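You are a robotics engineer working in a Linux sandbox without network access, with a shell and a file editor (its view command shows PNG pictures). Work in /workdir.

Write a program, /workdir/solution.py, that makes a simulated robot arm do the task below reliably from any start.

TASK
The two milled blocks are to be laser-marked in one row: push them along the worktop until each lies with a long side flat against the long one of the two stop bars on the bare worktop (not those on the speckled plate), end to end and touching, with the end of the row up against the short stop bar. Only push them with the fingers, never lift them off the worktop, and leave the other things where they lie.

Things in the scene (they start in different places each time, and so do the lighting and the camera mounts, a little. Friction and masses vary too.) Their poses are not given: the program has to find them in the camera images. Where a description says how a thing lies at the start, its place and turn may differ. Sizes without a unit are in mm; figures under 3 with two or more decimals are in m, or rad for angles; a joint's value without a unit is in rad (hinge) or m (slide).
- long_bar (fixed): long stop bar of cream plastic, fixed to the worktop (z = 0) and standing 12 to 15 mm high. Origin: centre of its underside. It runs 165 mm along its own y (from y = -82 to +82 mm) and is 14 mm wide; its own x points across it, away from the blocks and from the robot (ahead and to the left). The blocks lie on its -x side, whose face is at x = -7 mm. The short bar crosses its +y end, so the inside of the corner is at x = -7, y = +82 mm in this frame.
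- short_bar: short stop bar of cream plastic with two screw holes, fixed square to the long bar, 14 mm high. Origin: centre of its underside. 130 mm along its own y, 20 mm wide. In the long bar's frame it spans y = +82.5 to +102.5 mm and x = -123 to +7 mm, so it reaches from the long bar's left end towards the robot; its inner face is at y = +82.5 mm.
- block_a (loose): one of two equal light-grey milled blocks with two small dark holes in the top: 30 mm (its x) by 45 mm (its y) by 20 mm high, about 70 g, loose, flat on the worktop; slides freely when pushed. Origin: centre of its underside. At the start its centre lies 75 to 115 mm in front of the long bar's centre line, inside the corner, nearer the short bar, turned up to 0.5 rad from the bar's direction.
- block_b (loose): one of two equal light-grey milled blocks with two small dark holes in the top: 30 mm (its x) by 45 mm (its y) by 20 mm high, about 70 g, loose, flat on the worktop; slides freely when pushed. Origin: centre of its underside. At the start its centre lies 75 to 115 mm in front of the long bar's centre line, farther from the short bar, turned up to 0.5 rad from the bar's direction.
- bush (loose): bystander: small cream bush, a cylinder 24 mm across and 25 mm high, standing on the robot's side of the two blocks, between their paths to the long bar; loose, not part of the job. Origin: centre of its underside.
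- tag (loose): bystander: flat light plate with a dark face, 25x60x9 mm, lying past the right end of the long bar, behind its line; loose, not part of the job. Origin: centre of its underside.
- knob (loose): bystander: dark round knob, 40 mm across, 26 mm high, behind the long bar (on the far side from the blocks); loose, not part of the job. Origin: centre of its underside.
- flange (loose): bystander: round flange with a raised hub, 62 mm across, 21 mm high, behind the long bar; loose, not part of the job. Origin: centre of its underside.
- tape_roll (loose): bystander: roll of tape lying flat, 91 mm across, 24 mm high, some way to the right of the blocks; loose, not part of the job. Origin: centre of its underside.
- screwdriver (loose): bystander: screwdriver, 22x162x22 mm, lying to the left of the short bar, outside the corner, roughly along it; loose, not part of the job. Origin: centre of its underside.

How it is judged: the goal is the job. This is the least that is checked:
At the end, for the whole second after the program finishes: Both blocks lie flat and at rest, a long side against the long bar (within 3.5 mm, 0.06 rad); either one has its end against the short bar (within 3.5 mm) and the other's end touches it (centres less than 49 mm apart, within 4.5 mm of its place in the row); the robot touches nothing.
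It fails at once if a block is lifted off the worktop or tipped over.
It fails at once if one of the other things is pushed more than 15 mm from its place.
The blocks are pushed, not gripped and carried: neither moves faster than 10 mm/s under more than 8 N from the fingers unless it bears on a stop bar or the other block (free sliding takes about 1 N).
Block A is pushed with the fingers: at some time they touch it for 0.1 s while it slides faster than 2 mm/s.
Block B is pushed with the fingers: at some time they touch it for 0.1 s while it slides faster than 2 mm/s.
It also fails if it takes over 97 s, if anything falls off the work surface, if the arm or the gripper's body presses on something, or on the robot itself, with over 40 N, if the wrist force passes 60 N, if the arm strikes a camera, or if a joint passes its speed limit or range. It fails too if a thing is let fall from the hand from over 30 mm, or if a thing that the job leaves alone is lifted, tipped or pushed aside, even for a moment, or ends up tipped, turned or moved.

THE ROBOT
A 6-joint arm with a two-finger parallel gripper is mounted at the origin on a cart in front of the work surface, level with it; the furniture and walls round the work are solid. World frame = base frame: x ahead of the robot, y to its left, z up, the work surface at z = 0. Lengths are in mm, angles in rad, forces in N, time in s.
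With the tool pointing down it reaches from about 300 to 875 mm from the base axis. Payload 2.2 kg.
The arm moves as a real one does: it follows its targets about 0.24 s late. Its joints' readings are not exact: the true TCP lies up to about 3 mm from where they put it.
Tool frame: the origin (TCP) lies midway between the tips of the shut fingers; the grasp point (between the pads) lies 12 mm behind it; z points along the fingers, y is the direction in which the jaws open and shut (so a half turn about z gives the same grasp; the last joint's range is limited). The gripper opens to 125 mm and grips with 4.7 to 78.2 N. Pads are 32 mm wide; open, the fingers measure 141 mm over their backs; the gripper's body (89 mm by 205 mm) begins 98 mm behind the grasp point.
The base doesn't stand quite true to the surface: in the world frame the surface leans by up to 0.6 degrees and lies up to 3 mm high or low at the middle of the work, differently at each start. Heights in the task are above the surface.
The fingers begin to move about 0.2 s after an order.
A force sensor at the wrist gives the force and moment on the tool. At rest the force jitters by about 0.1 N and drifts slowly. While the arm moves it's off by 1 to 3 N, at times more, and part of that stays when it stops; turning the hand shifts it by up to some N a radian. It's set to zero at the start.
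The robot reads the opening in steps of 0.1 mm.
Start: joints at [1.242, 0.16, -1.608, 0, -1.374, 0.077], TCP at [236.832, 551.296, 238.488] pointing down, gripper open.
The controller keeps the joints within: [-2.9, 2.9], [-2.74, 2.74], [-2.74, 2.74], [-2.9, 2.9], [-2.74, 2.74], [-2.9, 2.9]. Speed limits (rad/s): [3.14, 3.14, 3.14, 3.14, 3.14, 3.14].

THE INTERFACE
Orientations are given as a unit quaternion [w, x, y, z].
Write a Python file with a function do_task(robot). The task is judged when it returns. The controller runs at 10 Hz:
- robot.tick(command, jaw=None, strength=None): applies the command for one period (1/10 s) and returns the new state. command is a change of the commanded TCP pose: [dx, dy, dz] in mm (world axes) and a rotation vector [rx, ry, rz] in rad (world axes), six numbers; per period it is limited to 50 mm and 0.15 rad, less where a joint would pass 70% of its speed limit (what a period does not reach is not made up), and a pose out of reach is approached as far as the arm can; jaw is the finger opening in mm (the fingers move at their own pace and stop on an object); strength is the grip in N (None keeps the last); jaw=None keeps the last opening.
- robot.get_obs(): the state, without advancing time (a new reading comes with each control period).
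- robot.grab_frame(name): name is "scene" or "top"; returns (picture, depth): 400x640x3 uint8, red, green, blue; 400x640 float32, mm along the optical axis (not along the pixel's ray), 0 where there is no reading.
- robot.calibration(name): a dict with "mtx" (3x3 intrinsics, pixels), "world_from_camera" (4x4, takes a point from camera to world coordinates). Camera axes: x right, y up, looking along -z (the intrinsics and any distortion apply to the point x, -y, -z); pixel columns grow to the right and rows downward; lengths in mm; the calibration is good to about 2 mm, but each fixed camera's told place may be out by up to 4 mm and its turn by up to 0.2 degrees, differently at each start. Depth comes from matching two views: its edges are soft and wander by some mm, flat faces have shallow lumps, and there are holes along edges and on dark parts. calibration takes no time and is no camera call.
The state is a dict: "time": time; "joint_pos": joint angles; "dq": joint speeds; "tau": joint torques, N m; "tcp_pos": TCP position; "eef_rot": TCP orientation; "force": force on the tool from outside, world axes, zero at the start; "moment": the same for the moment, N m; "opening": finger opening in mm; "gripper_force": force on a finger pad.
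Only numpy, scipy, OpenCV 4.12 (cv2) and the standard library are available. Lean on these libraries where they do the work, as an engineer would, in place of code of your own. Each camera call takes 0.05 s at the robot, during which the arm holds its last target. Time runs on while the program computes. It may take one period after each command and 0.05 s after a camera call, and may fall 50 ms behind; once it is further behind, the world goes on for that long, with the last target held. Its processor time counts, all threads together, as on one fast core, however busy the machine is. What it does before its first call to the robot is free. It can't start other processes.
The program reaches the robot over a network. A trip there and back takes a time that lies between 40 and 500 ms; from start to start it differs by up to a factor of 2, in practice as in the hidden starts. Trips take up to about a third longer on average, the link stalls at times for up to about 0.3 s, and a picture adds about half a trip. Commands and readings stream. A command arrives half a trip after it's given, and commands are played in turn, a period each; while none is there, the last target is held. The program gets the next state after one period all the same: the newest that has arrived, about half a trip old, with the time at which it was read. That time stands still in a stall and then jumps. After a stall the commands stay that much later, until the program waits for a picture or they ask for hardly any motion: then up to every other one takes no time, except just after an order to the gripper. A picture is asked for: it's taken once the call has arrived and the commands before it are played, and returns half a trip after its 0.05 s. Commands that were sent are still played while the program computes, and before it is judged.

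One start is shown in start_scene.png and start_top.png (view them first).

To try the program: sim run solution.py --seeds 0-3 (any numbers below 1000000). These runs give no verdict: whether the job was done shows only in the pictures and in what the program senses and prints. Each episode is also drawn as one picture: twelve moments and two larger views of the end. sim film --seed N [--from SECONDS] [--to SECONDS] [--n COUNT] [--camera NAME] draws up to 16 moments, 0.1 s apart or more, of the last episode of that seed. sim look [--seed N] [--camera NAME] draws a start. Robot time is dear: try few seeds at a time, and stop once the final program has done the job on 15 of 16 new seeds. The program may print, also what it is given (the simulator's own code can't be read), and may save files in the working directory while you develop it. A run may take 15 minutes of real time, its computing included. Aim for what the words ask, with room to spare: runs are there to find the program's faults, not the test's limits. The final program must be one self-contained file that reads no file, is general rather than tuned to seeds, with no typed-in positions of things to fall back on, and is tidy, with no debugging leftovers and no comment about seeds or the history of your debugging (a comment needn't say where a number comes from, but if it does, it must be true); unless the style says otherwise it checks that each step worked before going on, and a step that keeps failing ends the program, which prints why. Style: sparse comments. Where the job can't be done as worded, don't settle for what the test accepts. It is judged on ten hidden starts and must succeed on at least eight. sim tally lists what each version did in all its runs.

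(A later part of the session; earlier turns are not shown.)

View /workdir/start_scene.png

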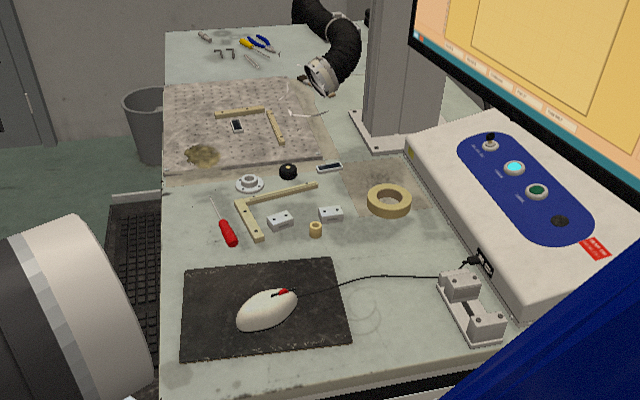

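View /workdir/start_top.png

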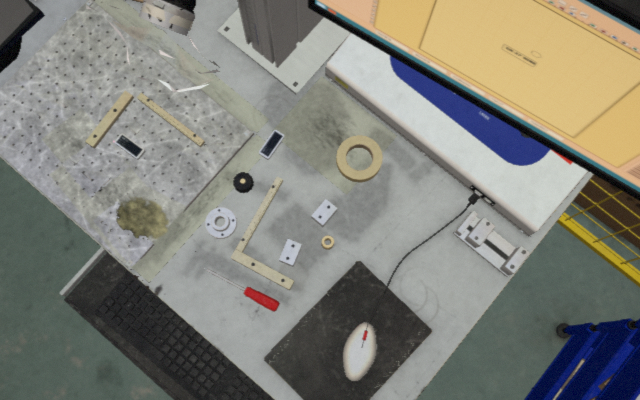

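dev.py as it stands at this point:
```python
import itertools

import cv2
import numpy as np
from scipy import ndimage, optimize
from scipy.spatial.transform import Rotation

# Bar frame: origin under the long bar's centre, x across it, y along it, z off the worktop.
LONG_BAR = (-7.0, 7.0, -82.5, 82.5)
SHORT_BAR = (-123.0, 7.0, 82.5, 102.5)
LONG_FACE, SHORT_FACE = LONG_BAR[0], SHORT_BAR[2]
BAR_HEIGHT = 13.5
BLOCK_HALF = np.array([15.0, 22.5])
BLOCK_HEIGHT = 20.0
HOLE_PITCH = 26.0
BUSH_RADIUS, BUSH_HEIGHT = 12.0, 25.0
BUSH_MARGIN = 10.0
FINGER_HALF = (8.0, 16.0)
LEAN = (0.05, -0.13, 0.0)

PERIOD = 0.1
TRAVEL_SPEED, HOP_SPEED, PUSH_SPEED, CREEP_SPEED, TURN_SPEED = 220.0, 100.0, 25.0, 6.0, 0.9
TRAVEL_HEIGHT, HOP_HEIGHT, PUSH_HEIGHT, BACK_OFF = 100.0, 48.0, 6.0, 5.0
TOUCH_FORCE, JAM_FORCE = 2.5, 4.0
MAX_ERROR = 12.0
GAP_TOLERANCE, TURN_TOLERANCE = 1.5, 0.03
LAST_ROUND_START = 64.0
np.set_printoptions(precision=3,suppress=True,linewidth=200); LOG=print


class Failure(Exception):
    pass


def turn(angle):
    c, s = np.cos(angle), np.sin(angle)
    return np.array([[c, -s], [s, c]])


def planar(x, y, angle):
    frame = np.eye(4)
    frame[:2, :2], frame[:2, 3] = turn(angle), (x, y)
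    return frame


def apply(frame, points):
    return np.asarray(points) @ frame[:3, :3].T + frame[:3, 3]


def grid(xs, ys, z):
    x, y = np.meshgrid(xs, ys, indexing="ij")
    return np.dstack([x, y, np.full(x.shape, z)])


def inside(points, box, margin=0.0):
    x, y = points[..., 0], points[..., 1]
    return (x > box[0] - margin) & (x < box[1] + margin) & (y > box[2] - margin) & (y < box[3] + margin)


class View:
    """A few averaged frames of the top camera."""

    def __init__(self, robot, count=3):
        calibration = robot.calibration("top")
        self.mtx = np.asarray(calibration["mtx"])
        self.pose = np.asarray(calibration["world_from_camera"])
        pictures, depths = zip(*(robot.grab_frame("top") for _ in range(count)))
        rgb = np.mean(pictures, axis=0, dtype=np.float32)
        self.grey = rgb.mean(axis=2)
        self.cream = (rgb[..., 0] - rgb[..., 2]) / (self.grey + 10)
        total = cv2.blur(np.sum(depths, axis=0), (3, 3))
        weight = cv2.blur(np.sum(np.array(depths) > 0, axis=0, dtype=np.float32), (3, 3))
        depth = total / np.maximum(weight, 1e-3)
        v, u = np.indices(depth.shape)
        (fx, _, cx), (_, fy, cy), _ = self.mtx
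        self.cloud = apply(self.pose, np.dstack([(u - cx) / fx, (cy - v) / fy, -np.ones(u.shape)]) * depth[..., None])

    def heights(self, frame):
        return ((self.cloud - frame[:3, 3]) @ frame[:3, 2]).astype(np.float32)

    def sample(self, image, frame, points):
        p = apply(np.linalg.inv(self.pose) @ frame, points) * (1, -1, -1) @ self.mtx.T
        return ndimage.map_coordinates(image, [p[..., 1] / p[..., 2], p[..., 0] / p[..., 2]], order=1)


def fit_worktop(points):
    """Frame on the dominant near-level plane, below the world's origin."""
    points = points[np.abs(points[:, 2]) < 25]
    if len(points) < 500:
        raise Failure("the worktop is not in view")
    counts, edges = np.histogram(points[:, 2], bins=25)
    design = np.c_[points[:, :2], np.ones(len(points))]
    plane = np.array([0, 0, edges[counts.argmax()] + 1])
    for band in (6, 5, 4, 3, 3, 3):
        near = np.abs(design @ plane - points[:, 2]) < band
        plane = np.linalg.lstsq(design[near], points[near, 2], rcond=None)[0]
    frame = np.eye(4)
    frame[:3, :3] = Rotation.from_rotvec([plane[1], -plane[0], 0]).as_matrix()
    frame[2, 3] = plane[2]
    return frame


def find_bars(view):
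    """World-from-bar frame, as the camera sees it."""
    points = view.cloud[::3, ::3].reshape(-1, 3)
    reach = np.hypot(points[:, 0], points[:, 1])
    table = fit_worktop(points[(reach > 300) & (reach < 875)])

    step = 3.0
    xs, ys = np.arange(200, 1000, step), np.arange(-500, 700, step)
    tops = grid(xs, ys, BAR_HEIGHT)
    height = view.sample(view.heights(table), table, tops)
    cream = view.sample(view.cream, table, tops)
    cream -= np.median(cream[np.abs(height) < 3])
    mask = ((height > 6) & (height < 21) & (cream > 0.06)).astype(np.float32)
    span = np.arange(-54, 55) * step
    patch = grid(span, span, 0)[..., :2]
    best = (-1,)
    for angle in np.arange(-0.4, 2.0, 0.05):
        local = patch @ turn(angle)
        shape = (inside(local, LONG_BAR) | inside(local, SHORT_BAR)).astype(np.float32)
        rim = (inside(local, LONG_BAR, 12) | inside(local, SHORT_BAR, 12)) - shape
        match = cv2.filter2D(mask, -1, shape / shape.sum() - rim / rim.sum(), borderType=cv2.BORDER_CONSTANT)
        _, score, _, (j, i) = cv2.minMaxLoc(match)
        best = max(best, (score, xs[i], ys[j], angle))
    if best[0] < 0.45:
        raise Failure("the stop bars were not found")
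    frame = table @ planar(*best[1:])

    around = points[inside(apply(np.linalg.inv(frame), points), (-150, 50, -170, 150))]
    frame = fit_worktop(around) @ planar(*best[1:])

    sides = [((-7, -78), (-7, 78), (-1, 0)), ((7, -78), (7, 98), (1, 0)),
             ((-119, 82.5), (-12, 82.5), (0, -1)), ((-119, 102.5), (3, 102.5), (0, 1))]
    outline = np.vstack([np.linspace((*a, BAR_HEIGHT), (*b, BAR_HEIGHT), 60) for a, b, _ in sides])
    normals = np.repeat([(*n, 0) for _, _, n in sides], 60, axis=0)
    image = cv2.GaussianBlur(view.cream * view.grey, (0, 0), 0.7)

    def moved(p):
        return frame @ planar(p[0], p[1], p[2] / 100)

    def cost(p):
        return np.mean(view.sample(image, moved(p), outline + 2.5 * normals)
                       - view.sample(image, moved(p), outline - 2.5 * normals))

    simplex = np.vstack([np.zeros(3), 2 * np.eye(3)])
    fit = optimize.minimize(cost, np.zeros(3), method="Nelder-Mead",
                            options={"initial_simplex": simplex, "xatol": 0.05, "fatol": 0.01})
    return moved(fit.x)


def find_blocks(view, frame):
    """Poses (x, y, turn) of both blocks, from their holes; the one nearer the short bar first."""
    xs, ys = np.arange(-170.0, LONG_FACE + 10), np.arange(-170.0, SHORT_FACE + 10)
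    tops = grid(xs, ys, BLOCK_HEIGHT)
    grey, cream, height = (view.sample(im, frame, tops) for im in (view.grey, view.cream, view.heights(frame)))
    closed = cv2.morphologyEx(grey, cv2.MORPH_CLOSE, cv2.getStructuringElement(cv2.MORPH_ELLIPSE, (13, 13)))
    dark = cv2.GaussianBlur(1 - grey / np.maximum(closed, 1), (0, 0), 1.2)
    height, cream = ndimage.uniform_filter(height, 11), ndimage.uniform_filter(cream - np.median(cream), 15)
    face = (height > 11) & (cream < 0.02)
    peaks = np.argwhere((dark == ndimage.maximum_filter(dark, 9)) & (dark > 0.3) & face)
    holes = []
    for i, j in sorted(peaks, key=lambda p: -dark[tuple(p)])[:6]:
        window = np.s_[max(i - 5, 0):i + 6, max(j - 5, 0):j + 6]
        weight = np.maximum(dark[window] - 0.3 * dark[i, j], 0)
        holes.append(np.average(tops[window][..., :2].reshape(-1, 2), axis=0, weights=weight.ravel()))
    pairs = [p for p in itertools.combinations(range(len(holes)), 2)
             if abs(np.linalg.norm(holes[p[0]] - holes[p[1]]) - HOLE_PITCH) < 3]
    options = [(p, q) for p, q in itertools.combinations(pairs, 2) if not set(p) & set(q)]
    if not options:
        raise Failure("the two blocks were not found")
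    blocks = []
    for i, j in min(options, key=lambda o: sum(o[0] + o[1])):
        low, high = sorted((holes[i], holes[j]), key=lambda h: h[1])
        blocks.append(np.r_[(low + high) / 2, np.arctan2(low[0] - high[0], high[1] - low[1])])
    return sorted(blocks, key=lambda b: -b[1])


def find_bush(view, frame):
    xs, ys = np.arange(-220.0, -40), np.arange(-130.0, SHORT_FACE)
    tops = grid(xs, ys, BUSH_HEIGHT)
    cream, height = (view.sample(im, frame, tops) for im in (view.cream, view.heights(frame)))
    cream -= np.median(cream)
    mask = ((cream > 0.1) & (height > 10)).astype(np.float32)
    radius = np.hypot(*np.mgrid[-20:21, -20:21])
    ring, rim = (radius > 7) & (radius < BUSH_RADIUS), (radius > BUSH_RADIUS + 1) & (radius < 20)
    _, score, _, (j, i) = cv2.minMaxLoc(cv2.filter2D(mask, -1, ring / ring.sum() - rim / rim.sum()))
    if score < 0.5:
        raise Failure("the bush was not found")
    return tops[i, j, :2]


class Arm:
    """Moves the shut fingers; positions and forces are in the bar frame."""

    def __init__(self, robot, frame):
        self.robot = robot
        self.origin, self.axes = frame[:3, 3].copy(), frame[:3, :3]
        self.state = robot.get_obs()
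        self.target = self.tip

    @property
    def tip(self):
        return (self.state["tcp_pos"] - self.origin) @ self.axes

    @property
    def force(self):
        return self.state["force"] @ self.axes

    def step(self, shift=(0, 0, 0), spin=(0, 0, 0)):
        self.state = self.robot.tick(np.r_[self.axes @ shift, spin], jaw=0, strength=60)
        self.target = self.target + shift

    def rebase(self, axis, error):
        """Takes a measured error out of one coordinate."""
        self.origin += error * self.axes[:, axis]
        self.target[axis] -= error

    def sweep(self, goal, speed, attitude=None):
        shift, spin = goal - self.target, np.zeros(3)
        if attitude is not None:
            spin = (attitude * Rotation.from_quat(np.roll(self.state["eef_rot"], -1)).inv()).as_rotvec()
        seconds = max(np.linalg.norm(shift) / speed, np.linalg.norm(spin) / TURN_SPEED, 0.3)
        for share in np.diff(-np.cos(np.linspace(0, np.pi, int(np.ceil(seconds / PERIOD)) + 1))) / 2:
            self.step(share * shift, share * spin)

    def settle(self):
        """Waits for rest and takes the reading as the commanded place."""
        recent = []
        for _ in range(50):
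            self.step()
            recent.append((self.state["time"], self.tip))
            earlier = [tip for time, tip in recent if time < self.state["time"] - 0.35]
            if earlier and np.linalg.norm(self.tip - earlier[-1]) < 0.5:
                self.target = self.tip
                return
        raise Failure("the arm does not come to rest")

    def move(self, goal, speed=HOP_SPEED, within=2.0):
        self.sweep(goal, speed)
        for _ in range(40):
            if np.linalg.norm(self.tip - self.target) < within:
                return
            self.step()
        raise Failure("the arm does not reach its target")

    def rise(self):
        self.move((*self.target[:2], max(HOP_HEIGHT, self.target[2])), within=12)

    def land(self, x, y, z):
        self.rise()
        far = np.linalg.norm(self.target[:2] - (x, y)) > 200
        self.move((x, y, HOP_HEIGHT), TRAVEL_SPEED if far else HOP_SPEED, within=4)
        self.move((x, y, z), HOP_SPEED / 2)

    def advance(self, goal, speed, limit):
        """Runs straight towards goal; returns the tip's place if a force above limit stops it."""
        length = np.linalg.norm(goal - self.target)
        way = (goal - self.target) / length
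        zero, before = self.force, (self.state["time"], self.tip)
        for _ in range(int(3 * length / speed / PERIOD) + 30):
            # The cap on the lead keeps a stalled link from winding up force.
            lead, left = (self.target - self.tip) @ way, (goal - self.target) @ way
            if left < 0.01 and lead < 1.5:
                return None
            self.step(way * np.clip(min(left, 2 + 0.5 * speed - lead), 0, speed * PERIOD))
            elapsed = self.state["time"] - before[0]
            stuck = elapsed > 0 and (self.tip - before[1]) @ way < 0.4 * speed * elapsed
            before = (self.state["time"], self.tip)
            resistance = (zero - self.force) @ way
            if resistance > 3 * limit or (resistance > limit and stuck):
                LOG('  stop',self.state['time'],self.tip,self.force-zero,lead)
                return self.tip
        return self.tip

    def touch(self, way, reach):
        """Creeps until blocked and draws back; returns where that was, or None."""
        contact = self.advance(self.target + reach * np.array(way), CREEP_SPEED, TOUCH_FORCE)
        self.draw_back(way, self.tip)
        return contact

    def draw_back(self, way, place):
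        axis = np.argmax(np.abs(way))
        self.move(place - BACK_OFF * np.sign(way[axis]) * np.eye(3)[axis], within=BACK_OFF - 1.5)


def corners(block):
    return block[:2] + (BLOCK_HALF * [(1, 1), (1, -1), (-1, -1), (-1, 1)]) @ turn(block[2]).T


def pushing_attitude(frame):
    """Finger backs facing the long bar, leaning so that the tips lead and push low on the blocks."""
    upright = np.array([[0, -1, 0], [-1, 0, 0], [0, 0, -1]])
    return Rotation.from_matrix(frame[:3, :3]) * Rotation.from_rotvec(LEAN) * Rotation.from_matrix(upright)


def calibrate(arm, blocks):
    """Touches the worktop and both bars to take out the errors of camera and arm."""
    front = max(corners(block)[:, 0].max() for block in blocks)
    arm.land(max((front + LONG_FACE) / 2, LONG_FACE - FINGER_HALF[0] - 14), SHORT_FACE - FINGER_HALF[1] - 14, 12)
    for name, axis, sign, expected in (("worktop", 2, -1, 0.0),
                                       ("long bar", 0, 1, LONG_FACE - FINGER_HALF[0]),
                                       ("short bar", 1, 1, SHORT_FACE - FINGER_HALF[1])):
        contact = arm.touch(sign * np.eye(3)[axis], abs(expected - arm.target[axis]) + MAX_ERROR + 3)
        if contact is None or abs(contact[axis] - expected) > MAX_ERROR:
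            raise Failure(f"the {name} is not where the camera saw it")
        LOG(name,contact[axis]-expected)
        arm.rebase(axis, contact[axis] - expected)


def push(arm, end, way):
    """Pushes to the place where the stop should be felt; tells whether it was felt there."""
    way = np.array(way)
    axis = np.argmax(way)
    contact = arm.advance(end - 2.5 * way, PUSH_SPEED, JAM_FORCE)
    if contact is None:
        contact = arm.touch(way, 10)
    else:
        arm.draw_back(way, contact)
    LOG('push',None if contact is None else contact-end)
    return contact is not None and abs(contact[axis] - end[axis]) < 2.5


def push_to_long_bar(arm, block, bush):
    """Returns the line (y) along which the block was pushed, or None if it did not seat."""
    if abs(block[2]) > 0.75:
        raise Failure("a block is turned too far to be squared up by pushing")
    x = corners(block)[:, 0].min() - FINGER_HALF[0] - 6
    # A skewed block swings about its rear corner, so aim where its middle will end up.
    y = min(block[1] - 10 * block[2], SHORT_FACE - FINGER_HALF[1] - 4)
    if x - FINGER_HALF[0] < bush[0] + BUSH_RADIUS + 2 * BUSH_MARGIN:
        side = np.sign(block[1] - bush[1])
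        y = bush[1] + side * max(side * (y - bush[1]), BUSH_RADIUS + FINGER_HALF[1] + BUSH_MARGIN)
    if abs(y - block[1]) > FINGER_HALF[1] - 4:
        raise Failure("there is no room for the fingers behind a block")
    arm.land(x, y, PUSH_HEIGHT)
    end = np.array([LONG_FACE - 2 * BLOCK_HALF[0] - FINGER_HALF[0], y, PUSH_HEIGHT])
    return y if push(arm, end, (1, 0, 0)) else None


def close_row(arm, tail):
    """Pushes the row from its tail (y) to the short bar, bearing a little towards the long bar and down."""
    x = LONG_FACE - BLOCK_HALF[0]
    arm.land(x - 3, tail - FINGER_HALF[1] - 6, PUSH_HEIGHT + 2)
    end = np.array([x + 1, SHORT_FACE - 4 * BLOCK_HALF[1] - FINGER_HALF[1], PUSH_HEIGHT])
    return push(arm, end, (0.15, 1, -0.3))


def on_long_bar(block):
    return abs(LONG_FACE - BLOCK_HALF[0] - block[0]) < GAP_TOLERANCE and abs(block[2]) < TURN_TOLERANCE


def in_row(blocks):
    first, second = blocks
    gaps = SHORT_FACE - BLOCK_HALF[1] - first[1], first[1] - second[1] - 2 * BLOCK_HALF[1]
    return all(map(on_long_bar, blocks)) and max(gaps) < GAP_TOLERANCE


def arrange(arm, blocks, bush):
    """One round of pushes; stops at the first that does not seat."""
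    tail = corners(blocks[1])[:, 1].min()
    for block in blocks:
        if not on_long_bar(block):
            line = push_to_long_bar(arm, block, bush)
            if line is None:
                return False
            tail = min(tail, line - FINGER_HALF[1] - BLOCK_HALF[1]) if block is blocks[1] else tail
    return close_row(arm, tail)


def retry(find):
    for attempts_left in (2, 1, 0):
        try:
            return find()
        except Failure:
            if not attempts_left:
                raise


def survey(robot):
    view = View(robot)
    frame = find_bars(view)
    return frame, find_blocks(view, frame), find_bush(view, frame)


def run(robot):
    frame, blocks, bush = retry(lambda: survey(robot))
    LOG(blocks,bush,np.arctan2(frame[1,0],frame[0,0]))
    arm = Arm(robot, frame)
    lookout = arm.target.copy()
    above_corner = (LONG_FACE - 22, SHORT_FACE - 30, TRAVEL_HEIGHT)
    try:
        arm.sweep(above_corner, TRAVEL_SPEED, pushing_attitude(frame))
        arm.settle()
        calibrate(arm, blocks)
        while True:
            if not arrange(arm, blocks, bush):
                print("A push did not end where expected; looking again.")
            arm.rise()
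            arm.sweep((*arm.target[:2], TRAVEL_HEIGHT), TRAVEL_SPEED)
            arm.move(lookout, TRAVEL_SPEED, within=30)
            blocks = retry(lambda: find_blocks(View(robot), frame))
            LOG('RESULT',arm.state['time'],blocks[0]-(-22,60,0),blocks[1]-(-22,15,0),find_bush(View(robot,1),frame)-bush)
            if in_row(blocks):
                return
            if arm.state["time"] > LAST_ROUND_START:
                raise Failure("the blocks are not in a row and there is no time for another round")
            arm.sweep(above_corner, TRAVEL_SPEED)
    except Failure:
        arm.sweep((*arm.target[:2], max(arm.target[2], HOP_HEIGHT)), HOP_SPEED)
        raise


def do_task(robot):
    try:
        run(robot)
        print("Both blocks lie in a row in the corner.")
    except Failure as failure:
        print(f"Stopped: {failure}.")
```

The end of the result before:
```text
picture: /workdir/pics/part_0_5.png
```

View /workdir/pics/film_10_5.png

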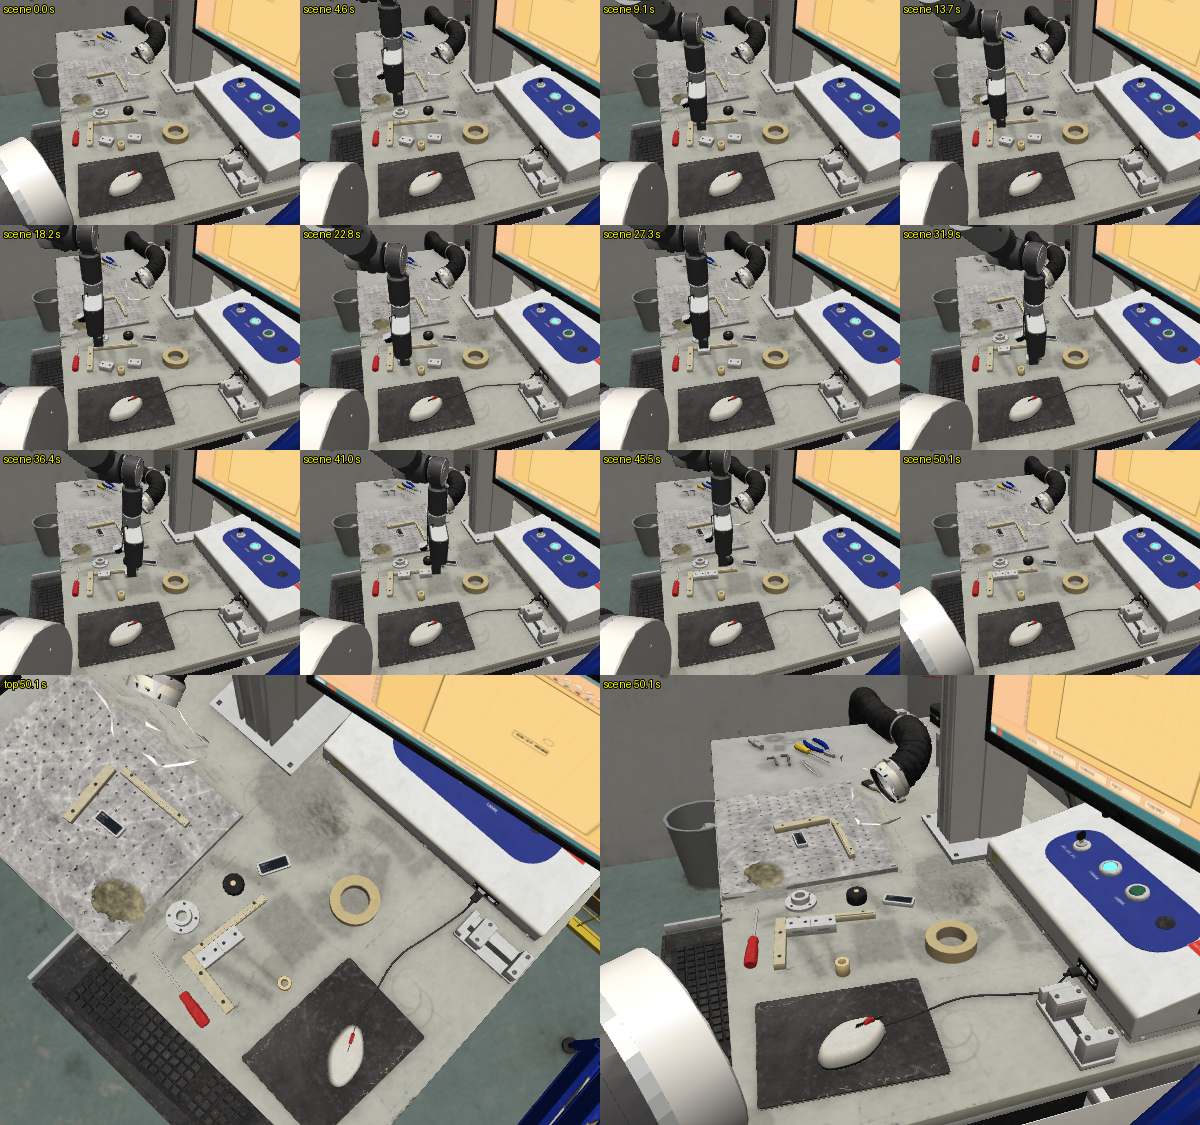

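```bash
cd /workdir; python3 - <<'E'
s=open('dev.py').read()
s=''.join(l for l in s.splitlines(True) if 'LOG' not in l)
def rep(a,b):
    global s
    assert s.count(a)==1,a
    s=s.replace(a,b)
s='''"""Pushes two blocks into a row in the corner of the stop bars.

The top camera finds bars, blocks and bush; touching the worktop and both bars ties that
picture to the arm. The shut fingers push each block to the long bar, then the row to the
short bar. A second look checks the result and starts another round if one is needed.
"""
'''+s
rep("LAST_ROUND_START = 64.0","LAST_PUSH_START = 80.0")
rep("GAP_TOLERANCE, TURN_TOLERANCE = 1.5, 0.03","GAP_TOLERANCE, TURN_TOLERANCE = 1.2, 0.03")
rep("# Bar frame: origin under the long bar's centre, x across it, y along it, z off the worktop.\n","# Bar frame: origin under the long bar's centre, x across it, y along it, z off the worktop.\n# Boxes are (x min, x max, y min, y max).\n")
rep('''            if arm.state["time"] > LAST_ROUND_START:
                raise Failure("the blocks are not in a row and there is no time for another round")
''','''            check_time(arm)
''')
rep('''def push(arm, end, way):
    """Pushes to the place where the stop should be felt; tells whether it was felt there."""
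''','''def check_time(arm):
    if arm.state["time"] > LAST_PUSH_START:
        raise Failure("the blocks are not in a row and there is no time for another push")


def push(arm, start, end, way):
    """Pushes until the stop is felt; tells whether that was at the expected end."""
    check_time(arm)
    arm.land(*start)
''')
rep("    arm.land(x, y, PUSH_HEIGHT)\n","")
rep("push(arm, end, (1, 0, 0))","push(arm, (x, y, PUSH_HEIGHT), end, (1, 0, 0))")
rep("    arm.land(x - 3, tail - FINGER_HALF[1] - 6, PUSH_HEIGHT + 2)\n","    start = (x - 3, tail - FINGER_HALF[1] - 6, PUSH_HEIGHT + 2)\n")
rep("push(arm, end, (0.15, 1, -0.3))","push(arm, start, end, (0.15, 1, -0.3))")
rep('''        self.rise()
        far = np.linalg.norm(self.target[:2] - (x, y)) > 200
        self.move((x, y, HOP_HEIGHT), TRAVEL_SPEED if far else HOP_SPEED, within=4)
''','''        self.rise()
        self.move((x, y, HOP_HEIGHT), within=4)
''')
rep('''        self.move((*self.target[:2], max(HOP_HEIGHT, self.target[2])), within=12)
''','''        if self.target[2] < HOP_HEIGHT:
            self.move((*self.target[:2], HOP_HEIGHT), within=12)
''')
rep("if earlier and np.linalg","if len(recent) > 7 and earlier and np.linalg")
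rep('''    arm.land(max((front + LONG_FACE) / 2, LONG_FACE - FINGER_HALF[0] - 14), SHORT_FACE - FINGER_HALF[1] - 14, 12)
''','''    clear = MAX_ERROR + 2
    x = max((front + LONG_FACE) / 2, LONG_FACE - FINGER_HALF[0] - clear)
    arm.land(x, SHORT_FACE - FINGER_HALF[1] - clear, clear)
''')
rep("abs(expected - arm.target[axis]) + MAX_ERROR + 3)","abs(expected - arm.target[axis]) + clear + 2)")
rep("abs(LONG_FACE - BLOCK_HALF[0] - block[0]) < GAP","LONG_FACE - BLOCK_HALF[0] - block[0] < GAP")
rep('''def in_row(blocks):
    first, second = blocks
    gaps = SHORT_FACE - BLOCK_HALF[1] - first[1], first[1] - second[1] - 2 * BLOCK_HALF[1]
    return all(map(on_long_bar, blocks)) and max(gaps) < GAP_TOLERANCE
''','''def row_gaps(blocks):
    first, second = blocks
    return np.array([SHORT_FACE - BLOCK_HALF[1] - first[1], first[1] - second[1] - 2 * BLOCK_HALF[1]])


def describe(blocks):
    x, _, angle = np.transpose(blocks)
    return (f"Gaps to the long bar {np.round(LONG_FACE - BLOCK_HALF[0] - x, 1)} mm, "
            f"along the row {np.round(row_gaps(blocks), 1)} mm, turns {np.round(angle, 3)} rad.")
''')
rep('''    tail = corners(blocks[1])[:, 1].min()
    for block in blocks:
        if not on_long_bar(block):
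            line = push_to_long_bar(arm, block, bush)
            if line is None:
                return False
            tail = min(tail, line - FINGER_HALF[1] - BLOCK_HALF[1]) if block is blocks[1] else tail
''','''    first, second = blocks
    if not on_long_bar(first) and push_to_long_bar(arm, first, bush) is None:
        return False
    tail = corners(second)[:, 1].min()
    if not on_long_bar(second):
        line = push_to_long_bar(arm, second, bush)
        if line is None:
            return False
        # A block that was pushed squarely has its middle within the fingers' width.
        tail = line - FINGER_HALF[1] - BLOCK_HALF[1]
''')
rep('''def survey(robot):
    view = View(robot)
    frame = find_bars(view)
''','''def survey(robot, frame=None):
    view = View(robot)
    if frame is None:
        frame = find_bars(view)
''')
rep('''            blocks = retry(lambda: find_blocks(View(robot), frame))
            if in_row(blocks):
''','''            _, blocks, bush_now = retry(lambda: survey(robot, frame))
            print(describe(blocks))
            if np.linalg.norm(bush_now - bush) > 4:
                raise Failure("the bush has been moved")
            if all(map(on_long_bar, blocks)) and row_gaps(blocks).max() < GAP_TOLERANCE:
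''')
rep("    return frame, find_blocks","    return frame, find_blocks")
rep('''    frame = table @ planar(*best[1:])

    around = points[inside(apply(np.linalg.inv(frame), points), (-150, 50, -170, 150))]
    frame = fit_worktop(around) @ planar(*best[1:])

    sides''','''    rough = planar(*best[1:])
    around = inside(apply(np.linalg.inv(table @ rough), points), (-150, 50, -170, 150))
    return fit_bar_edges(view, fit_worktop(points[around]) @ rough)


def fit_bar_edges(view, frame):
    sides''')
rep('''    outline = np.vstack([np.linspace((*a, BAR_HEIGHT), (*b, BAR_HEIGHT), 60) for a, b, _ in sides])
    normals = np.repeat([(*n, 0) for _, _, n in sides], 60, axis=0)
''','''    outline = np.vstack([np.linspace((*a, BAR_HEIGHT), (*b, BAR_HEIGHT), 60) for a, b, _ in sides])
    normals = np.repeat([(*n, 0) for _, _, n in sides], 60, axis=0)
    # A side that faces the camera shows as a dim strip, which puts its edge about halfway down.
    to_camera = apply(np.linalg.inv(frame), view.pose[:3, 3]) - outline
    outline[np.sum(to_camera * normals, axis=1) > 0, 2] /= 2
''')
open('solution.py','w').write(s)
open('fault.py','w').write(s+'''
_n=[0]
_push=push
def push(arm,start,end,way):
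    _n[0]+=1
    if _n[0] in (1,3):
        arm.land(*start); w=np.array(way); arm.advance(end-(4 if _n[0]==1 else 8)*w,PUSH_SPEED,JAM_FORCE); arm.draw_back(w,arm.tip); return True
    r=_push(arm,start,end,way); print(_n,r,arm.state['time']); return r
''')
E
sim run fault.py --seeds 3; sim run solution.py --seeds 1,2,4
```

View /workdir/pics/part_0_5.png

```text
seed 3: ran (65.23 s, 0.12 s of it while the program computed)
  peaks (forces smoothed over 0.04 s; joint_speed as a share of its limit): {'wrist_N': 18.07, 'joint_speed': 0.22}
  printed:
    [2] True 35.375
    Gaps to the long bar [ 3.9 -0.2] mm, along the row [ 7.9 -0.1] mm, turns [-0.003  0.002] rad.
    [4] True 54.1667
    [5] True 59.7667
    Gaps to the long bar [-0.2 -0.3] mm, along the row [ 0.1 -0.1] mm, turns [ 0.001 -0.003] rad.
    Both blocks lie in a row in the corner.
seed 3 drawn, picture: /workdir/pics/film_11_3.png
1 run
seed 1: ran (47.0 s, 0.16 s of it while the program computed)
  peaks (forces smoothed over 0.04 s; joint_speed as a share of its limit): {'wrist_N': 10.85, 'joint_speed': 0.21}
  printed:
    Gaps to the long bar [ 0.1 -0. ] mm, along the row [-0.2 -0.1] mm, turns [-0.006  0.004] rad.
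    Both blocks lie in a row in the corner.
seed 2: ran (48.39 s, 0.14 s of it while the program computed)
  peaks (forces smoothed over 0.04 s; joint_speed as a share of its limit): {'wrist_N': 11.77, 'joint_speed': 0.21}
  printed:
    Gaps to the long bar [0.3 0.1] mm, along the row [0. 0.] mm, turns [0.004 0.001] rad.
    Both blocks lie in a row in the corner.
seed 4: ran (46.75 s, 0.14 s of it while the program computed)
  peaks (forces smoothed over 0.04 s; joint_speed as a share of its limit): {'wrist_N': 11.04, 'joint_speed': 0.25}
  printed:
    Gaps to the long bar [-0.2 -0.3] mm, along the row [-0.1 -0.2] mm, turns [-0.005 -0.008] rad.
    Both blocks lie in a row in the corner.
seed 1 drawn, picture: /workdir/pics/film_14_1.png
seed 2 drawn, picture: /workdir/pics/film_14_2.png
seed 4 drawn, picture: /workdir/pics/film_14_4.png
3 run
```

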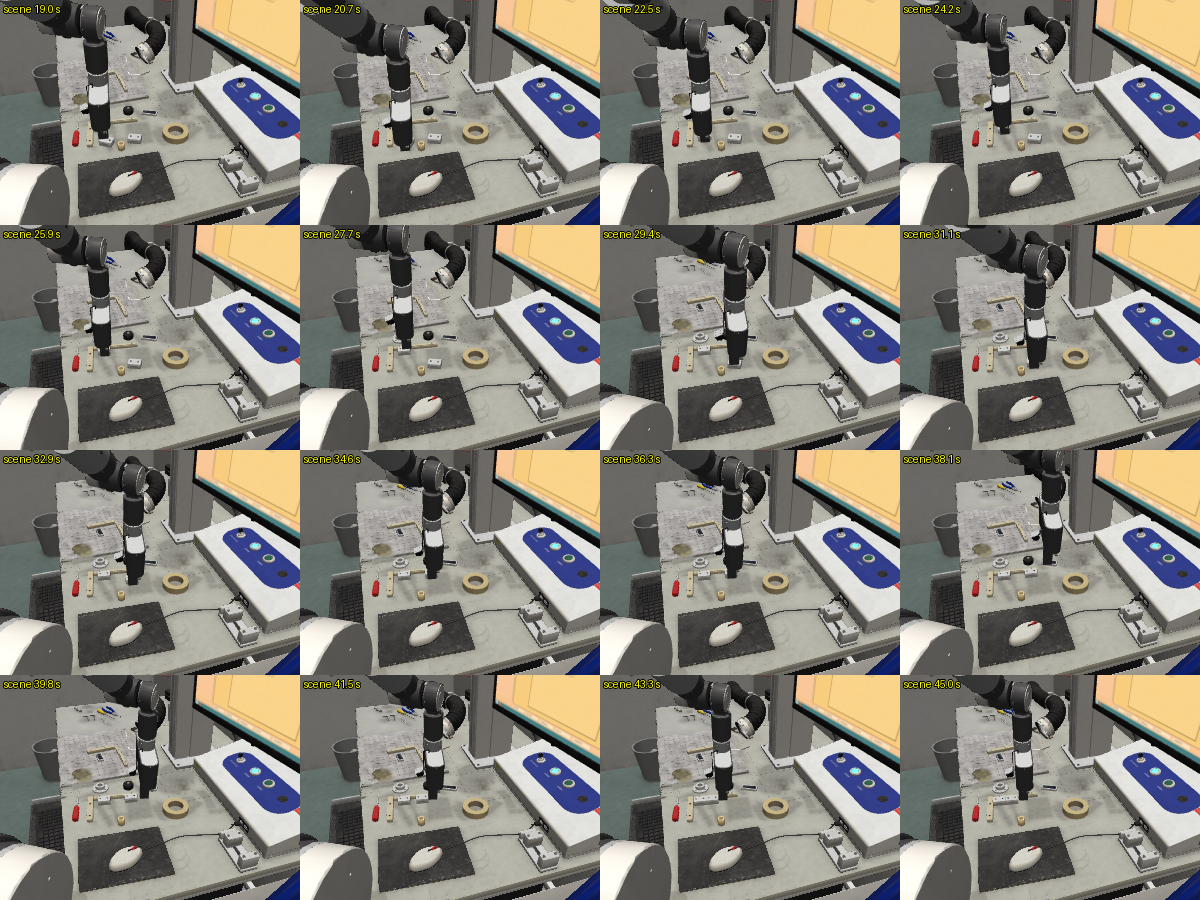

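```bash
cd /workdir; sed -n '1,45p;185,420p' solution.py; awk 'length>120' solution.py; sim run solution.py --seeds 100-107
```

```text
"""Pushes two blocks into a row in the corner of the stop bars.

The top camera finds bars, blocks and bush; touching the worktop and both bars ties that
picture to the arm. The shut fingers push each block to the long bar, then the row to the
short bar. A second look checks the result and starts another round if one is needed.
"""
import itertools

import cv2
import numpy as np
from scipy import ndimage, optimize
from scipy.spatial.transform import Rotation

# Bar frame: origin under the long bar's centre, x across it, y along it, z off the worktop.
# Boxes are (x min, x max, y min, y max).
LONG_BAR = (-7.0, 7.0, -82.5, 82.5)
SHORT_BAR = (-123.0, 7.0, 82.5, 102.5)
LONG_FACE, SHORT_FACE = LONG_BAR[0], SHORT_BAR[2]
BAR_HEIGHT = 13.5
BLOCK_HALF = np.array([15.0, 22.5])
BLOCK_HEIGHT = 20.0
HOLE_PITCH = 26.0
BUSH_RADIUS, BUSH_HEIGHT = 12.0, 25.0
BUSH_MARGIN = 10.0
FINGER_HALF = (8.0, 16.0)
LEAN = (0.05, -0.13, 0.0)

PERIOD = 0.1
TRAVEL_SPEED, HOP_SPEED, PUSH_SPEED, CREEP_SPEED, TURN_SPEED = 220.0, 100.0, 25.0, 6.0, 0.9
TRAVEL_HEIGHT, HOP_HEIGHT, PUSH_HEIGHT, BACK_OFF = 100.0, 48.0, 6.0, 5.0
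TOUCH_FORCE, JAM_FORCE = 2.5, 4.0
MAX_ERROR = 12.0
GAP_TOLERANCE, TURN_TOLERANCE = 1.2, 0.03
LAST_PUSH_START = 80.0


class Failure(Exception):
    pass


def turn(angle):
    c, s = np.cos(angle), np.sin(angle)
    return np.array([[c, -s], [s, c]])


        blocks.append(np.r_[(low + high) / 2, np.arctan2(low[0] - high[0], high[1] - low[1])])
    return sorted(blocks, key=lambda b: -b[1])


def find_bush(view, frame):
    xs, ys = np.arange(-220.0, -40), np.arange(-130.0, SHORT_FACE)
    tops = grid(xs, ys, BUSH_HEIGHT)
    cream, height = (view.sample(im, frame, tops) for im in (view.cream, view.heights(frame)))
    cream -= np.median(cream)
    mask = ((cream > 0.1) & (height > 10)).astype(np.float32)
    radius = np.hypot(*np.mgrid[-20:21, -20:21])
    ring, rim = (radius > 7) & (radius < BUSH_RADIUS), (radius > BUSH_RADIUS + 1) & (radius < 20)
    _, score, _, (j, i) = cv2.minMaxLoc(cv2.filter2D(mask, -1, ring / ring.sum() - rim / rim.sum()))
    if score < 0.5:
        raise Failure("the bush was not found")
    return tops[i, j, :2]


class Arm:
    """Moves the shut fingers; positions and forces are in the bar frame."""

    def __init__(self, robot, frame):
        self.robot = robot
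        self.origin, self.axes = frame[:3, 3].copy(), frame[:3, :3]
        self.state = robot.get_obs()
        self.target = self.tip

    @property
    def tip(self):
        return (self.state["tcp_pos"] - self.origin) @ self.axes

    @property
    def force(self):
        return self.state["force"] @ self.axes

    def step(self, shift=(0, 0, 0), spin=(0, 0, 0)):
        self.state = self.robot.tick(np.r_[self.axes @ shift, spin], jaw=0, strength=60)
        self.target = self.target + shift

    def rebase(self, axis, error):
        """Takes a measured error out of one coordinate."""
        self.origin += error * self.axes[:, axis]
        self.target[axis] -= error

    def sweep(self, goal, speed, attitude=None):
        shift, spin = goal - self.target, np.zeros(3)
        if attitude is not None:
            spin = (attitude * Rotation.from_quat(np.roll(self.state["eef_rot"], -1)).inv()).as_rotvec()
        seconds = max(np.linalg.norm(shift) / speed, np.linalg.norm(spin) / TURN_SPEED, 0.3)
        for share in np.diff(-np.cos(np.linspace(0, np.pi, int(np.ceil(seconds / PERIOD)) + 1))) / 2:
            self.step(share * shift, share * spin)

    def settle(self):
        """Waits for rest and takes the reading as the commanded place."""
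        recent = []
        for _ in range(50):
            self.step()
            recent.append((self.state["time"], self.tip))
            earlier = [tip for time, tip in recent if time < self.state["time"] - 0.35]
            if len(recent) > 7 and earlier and np.linalg.norm(self.tip - earlier[-1]) < 0.5:
                self.target = self.tip
                return
        raise Failure("the arm does not come to rest")

    def move(self, goal, speed=HOP_SPEED, within=2.0):
        self.sweep(goal, speed)
        for _ in range(40):
            if np.linalg.norm(self.tip - self.target) < within:
                return
            self.step()
        raise Failure("the arm does not reach its target")

    def rise(self):
        if self.target[2] < HOP_HEIGHT:
            self.move((*self.target[:2], HOP_HEIGHT), within=12)

    def land(self, x, y, z):
        self.rise()
        self.move((x, y, HOP_HEIGHT), within=4)
        self.move((x, y, z), HOP_SPEED / 2)

    def advance(self, goal, speed, limit):
        """Runs straight towards goal; returns the tip's place if a force above limit stops it."""
        length = np.linalg.norm(goal - self.target)
        way = (goal - self.target) / length
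        zero, before = self.force, (self.state["time"], self.tip)
        for _ in range(int(3 * length / speed / PERIOD) + 30):
            # The cap on the lead keeps a stalled link from winding up force.
            lead, left = (self.target - self.tip) @ way, (goal - self.target) @ way
            if left < 0.01 and lead < 1.5:
                return None
            self.step(way * np.clip(min(left, 2 + 0.5 * speed - lead), 0, speed * PERIOD))
            elapsed = self.state["time"] - before[0]
            stuck = elapsed > 0 and (self.tip - before[1]) @ way < 0.4 * speed * elapsed
            before = (self.state["time"], self.tip)
            resistance = (zero - self.force) @ way
            if resistance > 3 * limit or (resistance > limit and stuck):
                return self.tip
        return self.tip

    def touch(self, way, reach):
        """Creeps until blocked and draws back; returns where that was, or None."""
        contact = self.advance(self.target + reach * np.array(way), CREEP_SPEED, TOUCH_FORCE)
        self.draw_back(way, self.tip)
        return contact

    def draw_back(self, way, place):
        axis = np.argmax(np.abs(way))
        self.move(place - BACK_OFF * np.sign(way[axis]) * np.eye(3)[axis], within=BACK_OFF - 1.5)


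def corners(block):
    return block[:2] + (BLOCK_HALF * [(1, 1), (1, -1), (-1, -1), (-1, 1)]) @ turn(block[2]).T


def pushing_attitude(frame):
    """Finger backs facing the long bar, leaning so that the tips lead and push low on the blocks."""
    upright = np.array([[0, -1, 0], [-1, 0, 0], [0, 0, -1]])
    return Rotation.from_matrix(frame[:3, :3]) * Rotation.from_rotvec(LEAN) * Rotation.from_matrix(upright)


def calibrate(arm, blocks):
    """Touches the worktop and both bars to take out the errors of camera and arm."""
    front = max(corners(block)[:, 0].max() for block in blocks)
    clear = MAX_ERROR + 2
    x = max((front + LONG_FACE) / 2, LONG_FACE - FINGER_HALF[0] - clear)
    arm.land(x, SHORT_FACE - FINGER_HALF[1] - clear, clear)
    for name, axis, sign, expected in (("worktop", 2, -1, 0.0),
                                       ("long bar", 0, 1, LONG_FACE - FINGER_HALF[0]),
                                       ("short bar", 1, 1, SHORT_FACE - FINGER_HALF[1])):
        contact = arm.touch(sign * np.eye(3)[axis], abs(expected - arm.target[axis]) + clear + 2)
        if contact is None or abs(contact[axis] - expected) > MAX_ERROR:
            raise Failure(f"the {name} is not where the camera saw it")
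        arm.rebase(axis, contact[axis] - expected)


def check_time(arm):
    if arm.state["time"] > LAST_PUSH_START:
        raise Failure("the blocks are not in a row and there is no time for another push")


def push(arm, start, end, way):
    """Pushes until the stop is felt; tells whether that was at the expected end."""
    check_time(arm)
    arm.land(*start)
    way = np.array(way)
    axis = np.argmax(way)
    contact = arm.advance(end - 2.5 * way, PUSH_SPEED, JAM_FORCE)
    if contact is None:
        contact = arm.touch(way, 10)
    else:
        arm.draw_back(way, contact)
    return contact is not None and abs(contact[axis] - end[axis]) < 2.5


def push_to_long_bar(arm, block, bush):
    """Returns the line (y) along which the block was pushed, or None if it did not seat."""
    if abs(block[2]) > 0.75:
        raise Failure("a block is turned too far to be squared up by pushing")
    x = corners(block)[:, 0].min() - FINGER_HALF[0] - 6
    # A skewed block swings about its rear corner, so aim where its middle will end up.
    y = min(block[1] - 10 * block[2], SHORT_FACE - FINGER_HALF[1] - 4)
    if x - FINGER_HALF[0] < bush[0] + BUSH_RADIUS + 2 * BUSH_MARGIN:
        side = np.sign(block[1] - bush[1])
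        y = bush[1] + side * max(side * (y - bush[1]), BUSH_RADIUS + FINGER_HALF[1] + BUSH_MARGIN)
    if abs(y - block[1]) > FINGER_HALF[1] - 4:
        raise Failure("there is no room for the fingers behind a block")
    end = np.array([LONG_FACE - 2 * BLOCK_HALF[0] - FINGER_HALF[0], y, PUSH_HEIGHT])
    return y if push(arm, (x, y, PUSH_HEIGHT), end, (1, 0, 0)) else None


def close_row(arm, tail):
    """Pushes the row from its tail (y) to the short bar, bearing a little towards the long bar and down."""
    x = LONG_FACE - BLOCK_HALF[0]
    start = (x - 3, tail - FINGER_HALF[1] - 6, PUSH_HEIGHT + 2)
    end = np.array([x + 1, SHORT_FACE - 4 * BLOCK_HALF[1] - FINGER_HALF[1], PUSH_HEIGHT])
    return push(arm, start, end, (0.15, 1, -0.3))


def on_long_bar(block):
    return LONG_FACE - BLOCK_HALF[0] - block[0] < GAP_TOLERANCE and abs(block[2]) < TURN_TOLERANCE


def row_gaps(blocks):
    first, second = blocks
    return np.array([SHORT_FACE - BLOCK_HALF[1] - first[1], first[1] - second[1] - 2 * BLOCK_HALF[1]])


def describe(blocks):
    x, _, angle = np.transpose(blocks)
    return (f"Gaps to the long bar {np.round(LONG_FACE - BLOCK_HALF[0] - x, 1)} mm, "
            f"along the row {np.round(row_gaps(blocks), 1)} mm, turns {np.round(angle, 3)} rad.")


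def arrange(arm, blocks, bush):
    """One round of pushes; stops at the first that does not seat."""
    first, second = blocks
    if not on_long_bar(first) and push_to_long_bar(arm, first, bush) is None:
        return False
    tail = corners(second)[:, 1].min()
    if not on_long_bar(second):
        line = push_to_long_bar(arm, second, bush)
        if line is None:
            return False
        # A block that was pushed squarely has its middle within the fingers' width.
        tail = line - FINGER_HALF[1] - BLOCK_HALF[1]
    return close_row(arm, tail)


def retry(find):
    for attempts_left in (2, 1, 0):
        try:
            return find()
        except Failure:
            if not attempts_left:
                raise


def survey(robot, frame=None):
    view = View(robot)
    if frame is None:
        frame = find_bars(view)
    return frame, find_blocks(view, frame), find_bush(view, frame)


def run(robot):
    frame, blocks, bush = retry(lambda: survey(robot))
    arm = Arm(robot, frame)
    lookout = arm.target.copy()
    above_corner = (LONG_FACE - 22, SHORT_FACE - 30, TRAVEL_HEIGHT)
    try:
        arm.sweep(above_corner, TRAVEL_SPEED, pushing_attitude(frame))
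        arm.settle()
        calibrate(arm, blocks)
        while True:
            if not arrange(arm, blocks, bush):
seed 100: ran (48.73 s, 0.12 s of it while the program computed)
  peaks (forces smoothed over 0.04 s; joint_speed as a share of its limit): {'wrist_N': 13.89, 'joint_speed': 0.25}
  printed:
    Gaps to the long bar [-0.1 -0.2] mm, along the row [-0.  -0.1] mm, turns [-0.     0.002] rad.
    Both blocks lie in a row in the corner.
seed 101: ran (50.0 s, 0.13 s of it while the program computed)
  peaks (forces smoothed over 0.04 s; joint_speed as a share of its limit): {'wrist_N': 17.81, 'joint_speed': 0.21}
  printed:
    Gaps to the long bar [-0.  -0.2] mm, along the row [-0.2 -0.3] mm, turns [-0.01 -0.  ] rad.
    Both blocks lie in a row in the corner.
seed 102: ran (47.16 s, 0.15 s of it while the program computed)
  peaks (forces smoothed over 0.04 s; joint_speed as a share of its limit): {'wrist_N': 15.4, 'joint_speed': 0.23}
  printed:
    Gaps to the long bar [0.2 0. ] mm, along the row [-0.   0.1] mm, turns [-0.009 -0.005] rad.
    Both blocks lie in a row in the corner.
seed 103: ran (47.43 s, 0.15 s of it while the program computed)
  peaks (forces smoothed over 0.04 s; joint_speed as a share of its limit): {'wrist_N': 13.03, 'joint_speed': 0.24}
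  printed:
    Gaps to the long bar [0.3 0.1] mm, along the row [ 0.1 -0. ] mm, turns [-0.006 -0.004] rad.
    Both blocks lie in a row in the corner.
seed 104: ran (48.64 s, 0.16 s of it while the program computed)
  peaks (forces smoothed over 0.04 s; joint_speed as a share of its limit): {'wrist_N': 11.53, 'joint_speed': 0.23}
  printed:
    Gaps to the long bar [-0.2 -0.3] mm, along the row [-0.   0.1] mm, turns [0.004 0.012] rad.
    Both blocks lie in a row in the corner.
seed 105: ran (47.53 s, 0.11 s of it while the program computed)
  peaks (forces smoothed over 0.04 s; joint_speed as a share of its limit): {'wrist_N': 12.2, 'joint_speed': 0.22}
  printed:
    Gaps to the long bar [ 0.1 -0.1] mm, along the row [-0.2 -0. ] mm, turns [-0.002  0.003] rad.
    Both blocks lie in a row in the corner.
seed 106: ran (49.58 s, 0.17 s of it while the program computed)
  peaks (forces smoothed over 0.04 s; joint_speed as a share of its limit): {'wrist_N': 10.88, 'joint_speed': 0.22}
  printed:
    Gaps to the long bar [-0.3 -0.3] mm, along the row [ 0.3 -0.1] mm, turns [ 0.001 -0.004] rad.
    Both blocks lie in a row in the corner.
seed 107: ran (48.77 s, 0.16 s of it while the program computed)
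  peaks (forces smoothed over 0.04 s; joint_speed as a share of its limit): {'wrist_N': 12.44, 'joint_speed': 0.21}
  printed:
    Gaps to the long bar [ 0.  -0.1] mm, along the row [-0.2 -0.3] mm, turns [0.004 0.001] rad.
    Both blocks lie in a row in the corner.
seed 100 drawn, picture: /workdir/pics/film_22_100.png
seed 101 drawn, picture: /workdir/pics/film_22_101.png
seed 102 drawn, picture: /workdir/pics/film_22_102.png
seed 103 drawn, picture: /workdir/pics/film_22_103.png
seed 104 drawn, picture: /workdir/pics/film_22_104.png
seed 105 drawn, picture: /workdir/pics/film_22_105.png
seed 106 drawn, picture: /workdir/pics/film_22_106.png
seed 107 drawn, picture: /workdir/pics/film_22_107.png
8 run
```

```bash
cd /workdir; sim run solution.py --seeds 108-115; sim tally; python3 - <<'E'
import cv2,glob,numpy as np
ims=[]
for s in range(100,116):
    im=cv2.imread(sorted(glob.glob(f'pics/film_*_{s}.png'))[-1])
    a=cv2.resize(im[70:150,70:220],None,fx=2,fy=2,interpolation=cv2.INTER_CUBIC); b=im[675+140:675+300,600+140:600+440]
    ims.append(np.hstack([a,b]))
ims+=[0*ims[0]]*2
cv2.imwrite('v1.png',np.vstack([np.hstack(ims[i:i+3]) for i in range(0,18,3)]))
E
```

View /workdir/v1.png

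```text
seed 108: ran (50.68 s, 0.15 s of it while the program computed)
  peaks (forces smoothed over 0.04 s; joint_speed as a share of its limit): {'wrist_N': 13.16, 'joint_speed': 0.26}
  printed:
    Gaps to the long bar [ 0.1 -0.1] mm, along the row [-0.  0.] mm, turns [-0.004  0.007] rad.
    Both blocks lie in a row in the corner.
seed 109: ran (50.51 s, 0.19 s of it while the program computed)
  peaks (forces smoothed over 0.04 s; joint_speed as a share of its limit): {'wrist_N': 17.16, 'joint_speed': 0.25}
  printed:
    Gaps to the long bar [-0.2 -0.2] mm, along the row [ 0.2 -0.1] mm, turns [ 0.007 -0.009] rad.
    Both blocks lie in a row in the corner.
seed 110: ran (50.93 s, 0.18 s of it while the program computed)
  peaks (forces smoothed over 0.04 s; joint_speed as a share of its limit): {'wrist_N': 12.35, 'joint_speed': 0.21}
  printed:
    Gaps to the long bar [0.5 0.3] mm, along the row [-0.1  0. ] mm, turns [-0.006  0.006] rad.
    Both blocks lie in a row in the corner.
seed 111: ran (52.1 s, 0.17 s of it while the program computed)
  peaks (forces smoothed over 0.04 s; joint_speed as a share of its limit): {'wrist_N': 14.77, 'joint_speed': 0.21}
  printed:
    Gaps to the long bar [-0.9 -0.9] mm, along the row [ 0.2 -0.1] mm, turns [-0.007 -0.002] rad.
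    Both blocks lie in a row in the corner.
seed 112: ran (51.27 s, 0.17 s of it while the program computed)
  peaks (forces smoothed over 0.04 s; joint_speed as a share of its limit): {'wrist_N': 13.25, 'joint_speed': 0.25}
  printed:
    Gaps to the long bar [-0.3 -0.5] mm, along the row [-0.1  0.2] mm, turns [-0.004 -0.006] rad.
    Both blocks lie in a row in the corner.
seed 113: ran (47.63 s, 0.22 s of it while the program computed)
  peaks (forces smoothed over 0.04 s; joint_speed as a share of its limit): {'wrist_N': 12.01, 'joint_speed': 0.22}
  printed:
    Gaps to the long bar [0.1 0.1] mm, along the row [ 0.2 -0.1] mm, turns [0.01  0.006] rad.
    Both blocks lie in a row in the corner.
seed 114: ran (49.24 s, 0.13 s of it while the program computed)
  peaks (forces smoothed over 0.04 s; joint_speed as a share of its limit): {'wrist_N': 13.54, 'joint_speed': 0.22}
  printed:
    Gaps to the long bar [-0.3 -0.4] mm, along the row [-0.1 -0.2] mm, turns [ 0.    -0.002] rad.
    Both blocks lie in a row in the corner.
seed 115: ran (51.08 s, 0.18 s of it while the program computed)
  peaks (forces smoothed over 0.04 s; joint_speed as a share of its limit): {'wrist_N': 11.85, 'joint_speed': 0.21}
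  printed:
    Gaps to the long bar [ 0.  -0.1] mm, along the row [-0.2 -0.3] mm, turns [-0.004  0.002] rad.
    Both blocks lie in a row in the corner.
seed 108 drawn, picture: /workdir/pics/film_30_108.png
seed 109 drawn, picture: /workdir/pics/film_30_109.png
seed 110 drawn, picture: /workdir/pics/film_30_110.png
seed 111 drawn, picture: /workdir/pics/film_30_111.png
seed 112 drawn, picture: /workdir/pics/film_30_112.png
seed 113 drawn, picture: /workdir/pics/film_30_113.png
seed 114 drawn, picture: /workdir/pics/film_30_114.png
seed 115 drawn, picture: /workdir/pics/film_30_115.png
8 run
version 1, grab.py: 6 runs, on seeds 0-5; peak wrist force 1 N, highest fall 0 mm, largest shift of a thing to be left alone 0 mm
version 2, exp.py: 1 runs, on seeds 1; peak wrist force 17 N, highest fall 0 mm, largest shift of a thing to be left alone 0 mm
version 3, exp.py: 1 runs, on seeds 2; peak wrist force 20 N, highest fall 0 mm, largest shift of a thing to be left alone 0 mm
version 4, dev.py: 2 runs, on seeds 0,5; peak wrist force 13 N, highest fall 0 mm, largest shift of a thing to be left alone 0 mm
version 5, fault.py: 1 runs, on seeds 3; peak wrist force 18 N, highest fall 0 mm, largest shift of a thing to be left alone 0 mm
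version 6, solution.py as it stands: 19 runs, on seeds 1-2,4,100-115; peak wrist force 18 N, highest fall 0 mm, largest shift of a thing to be left alone 0 mm
```

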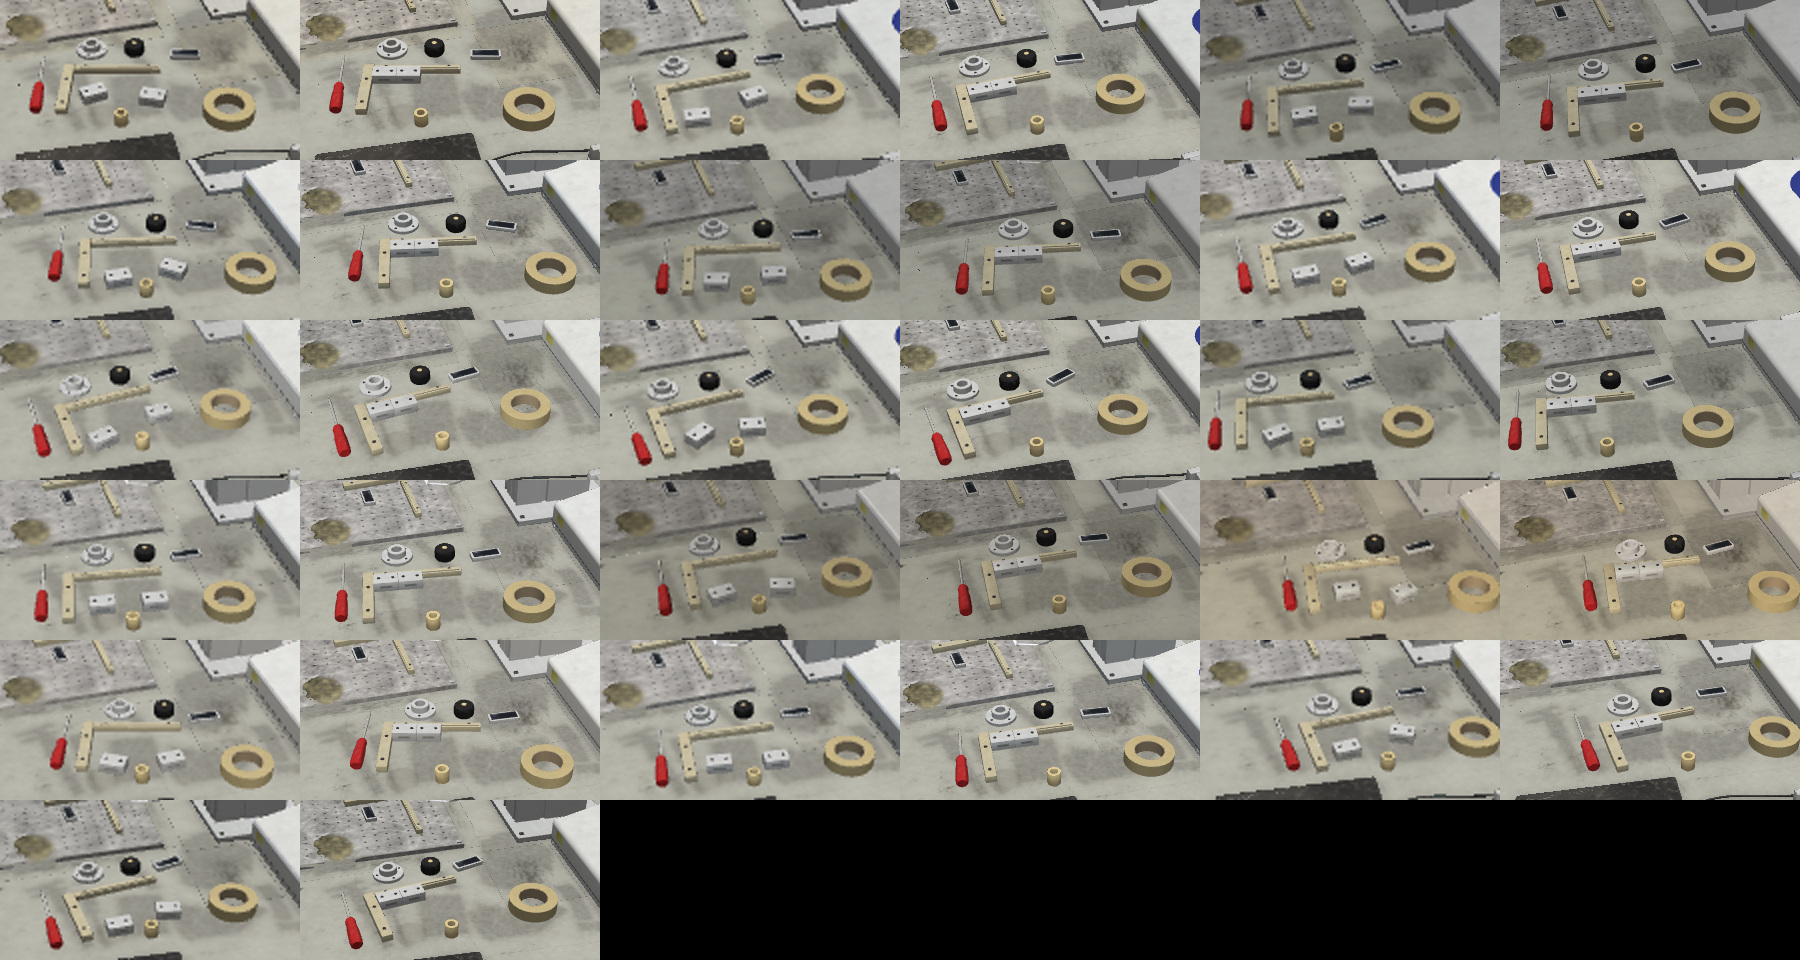

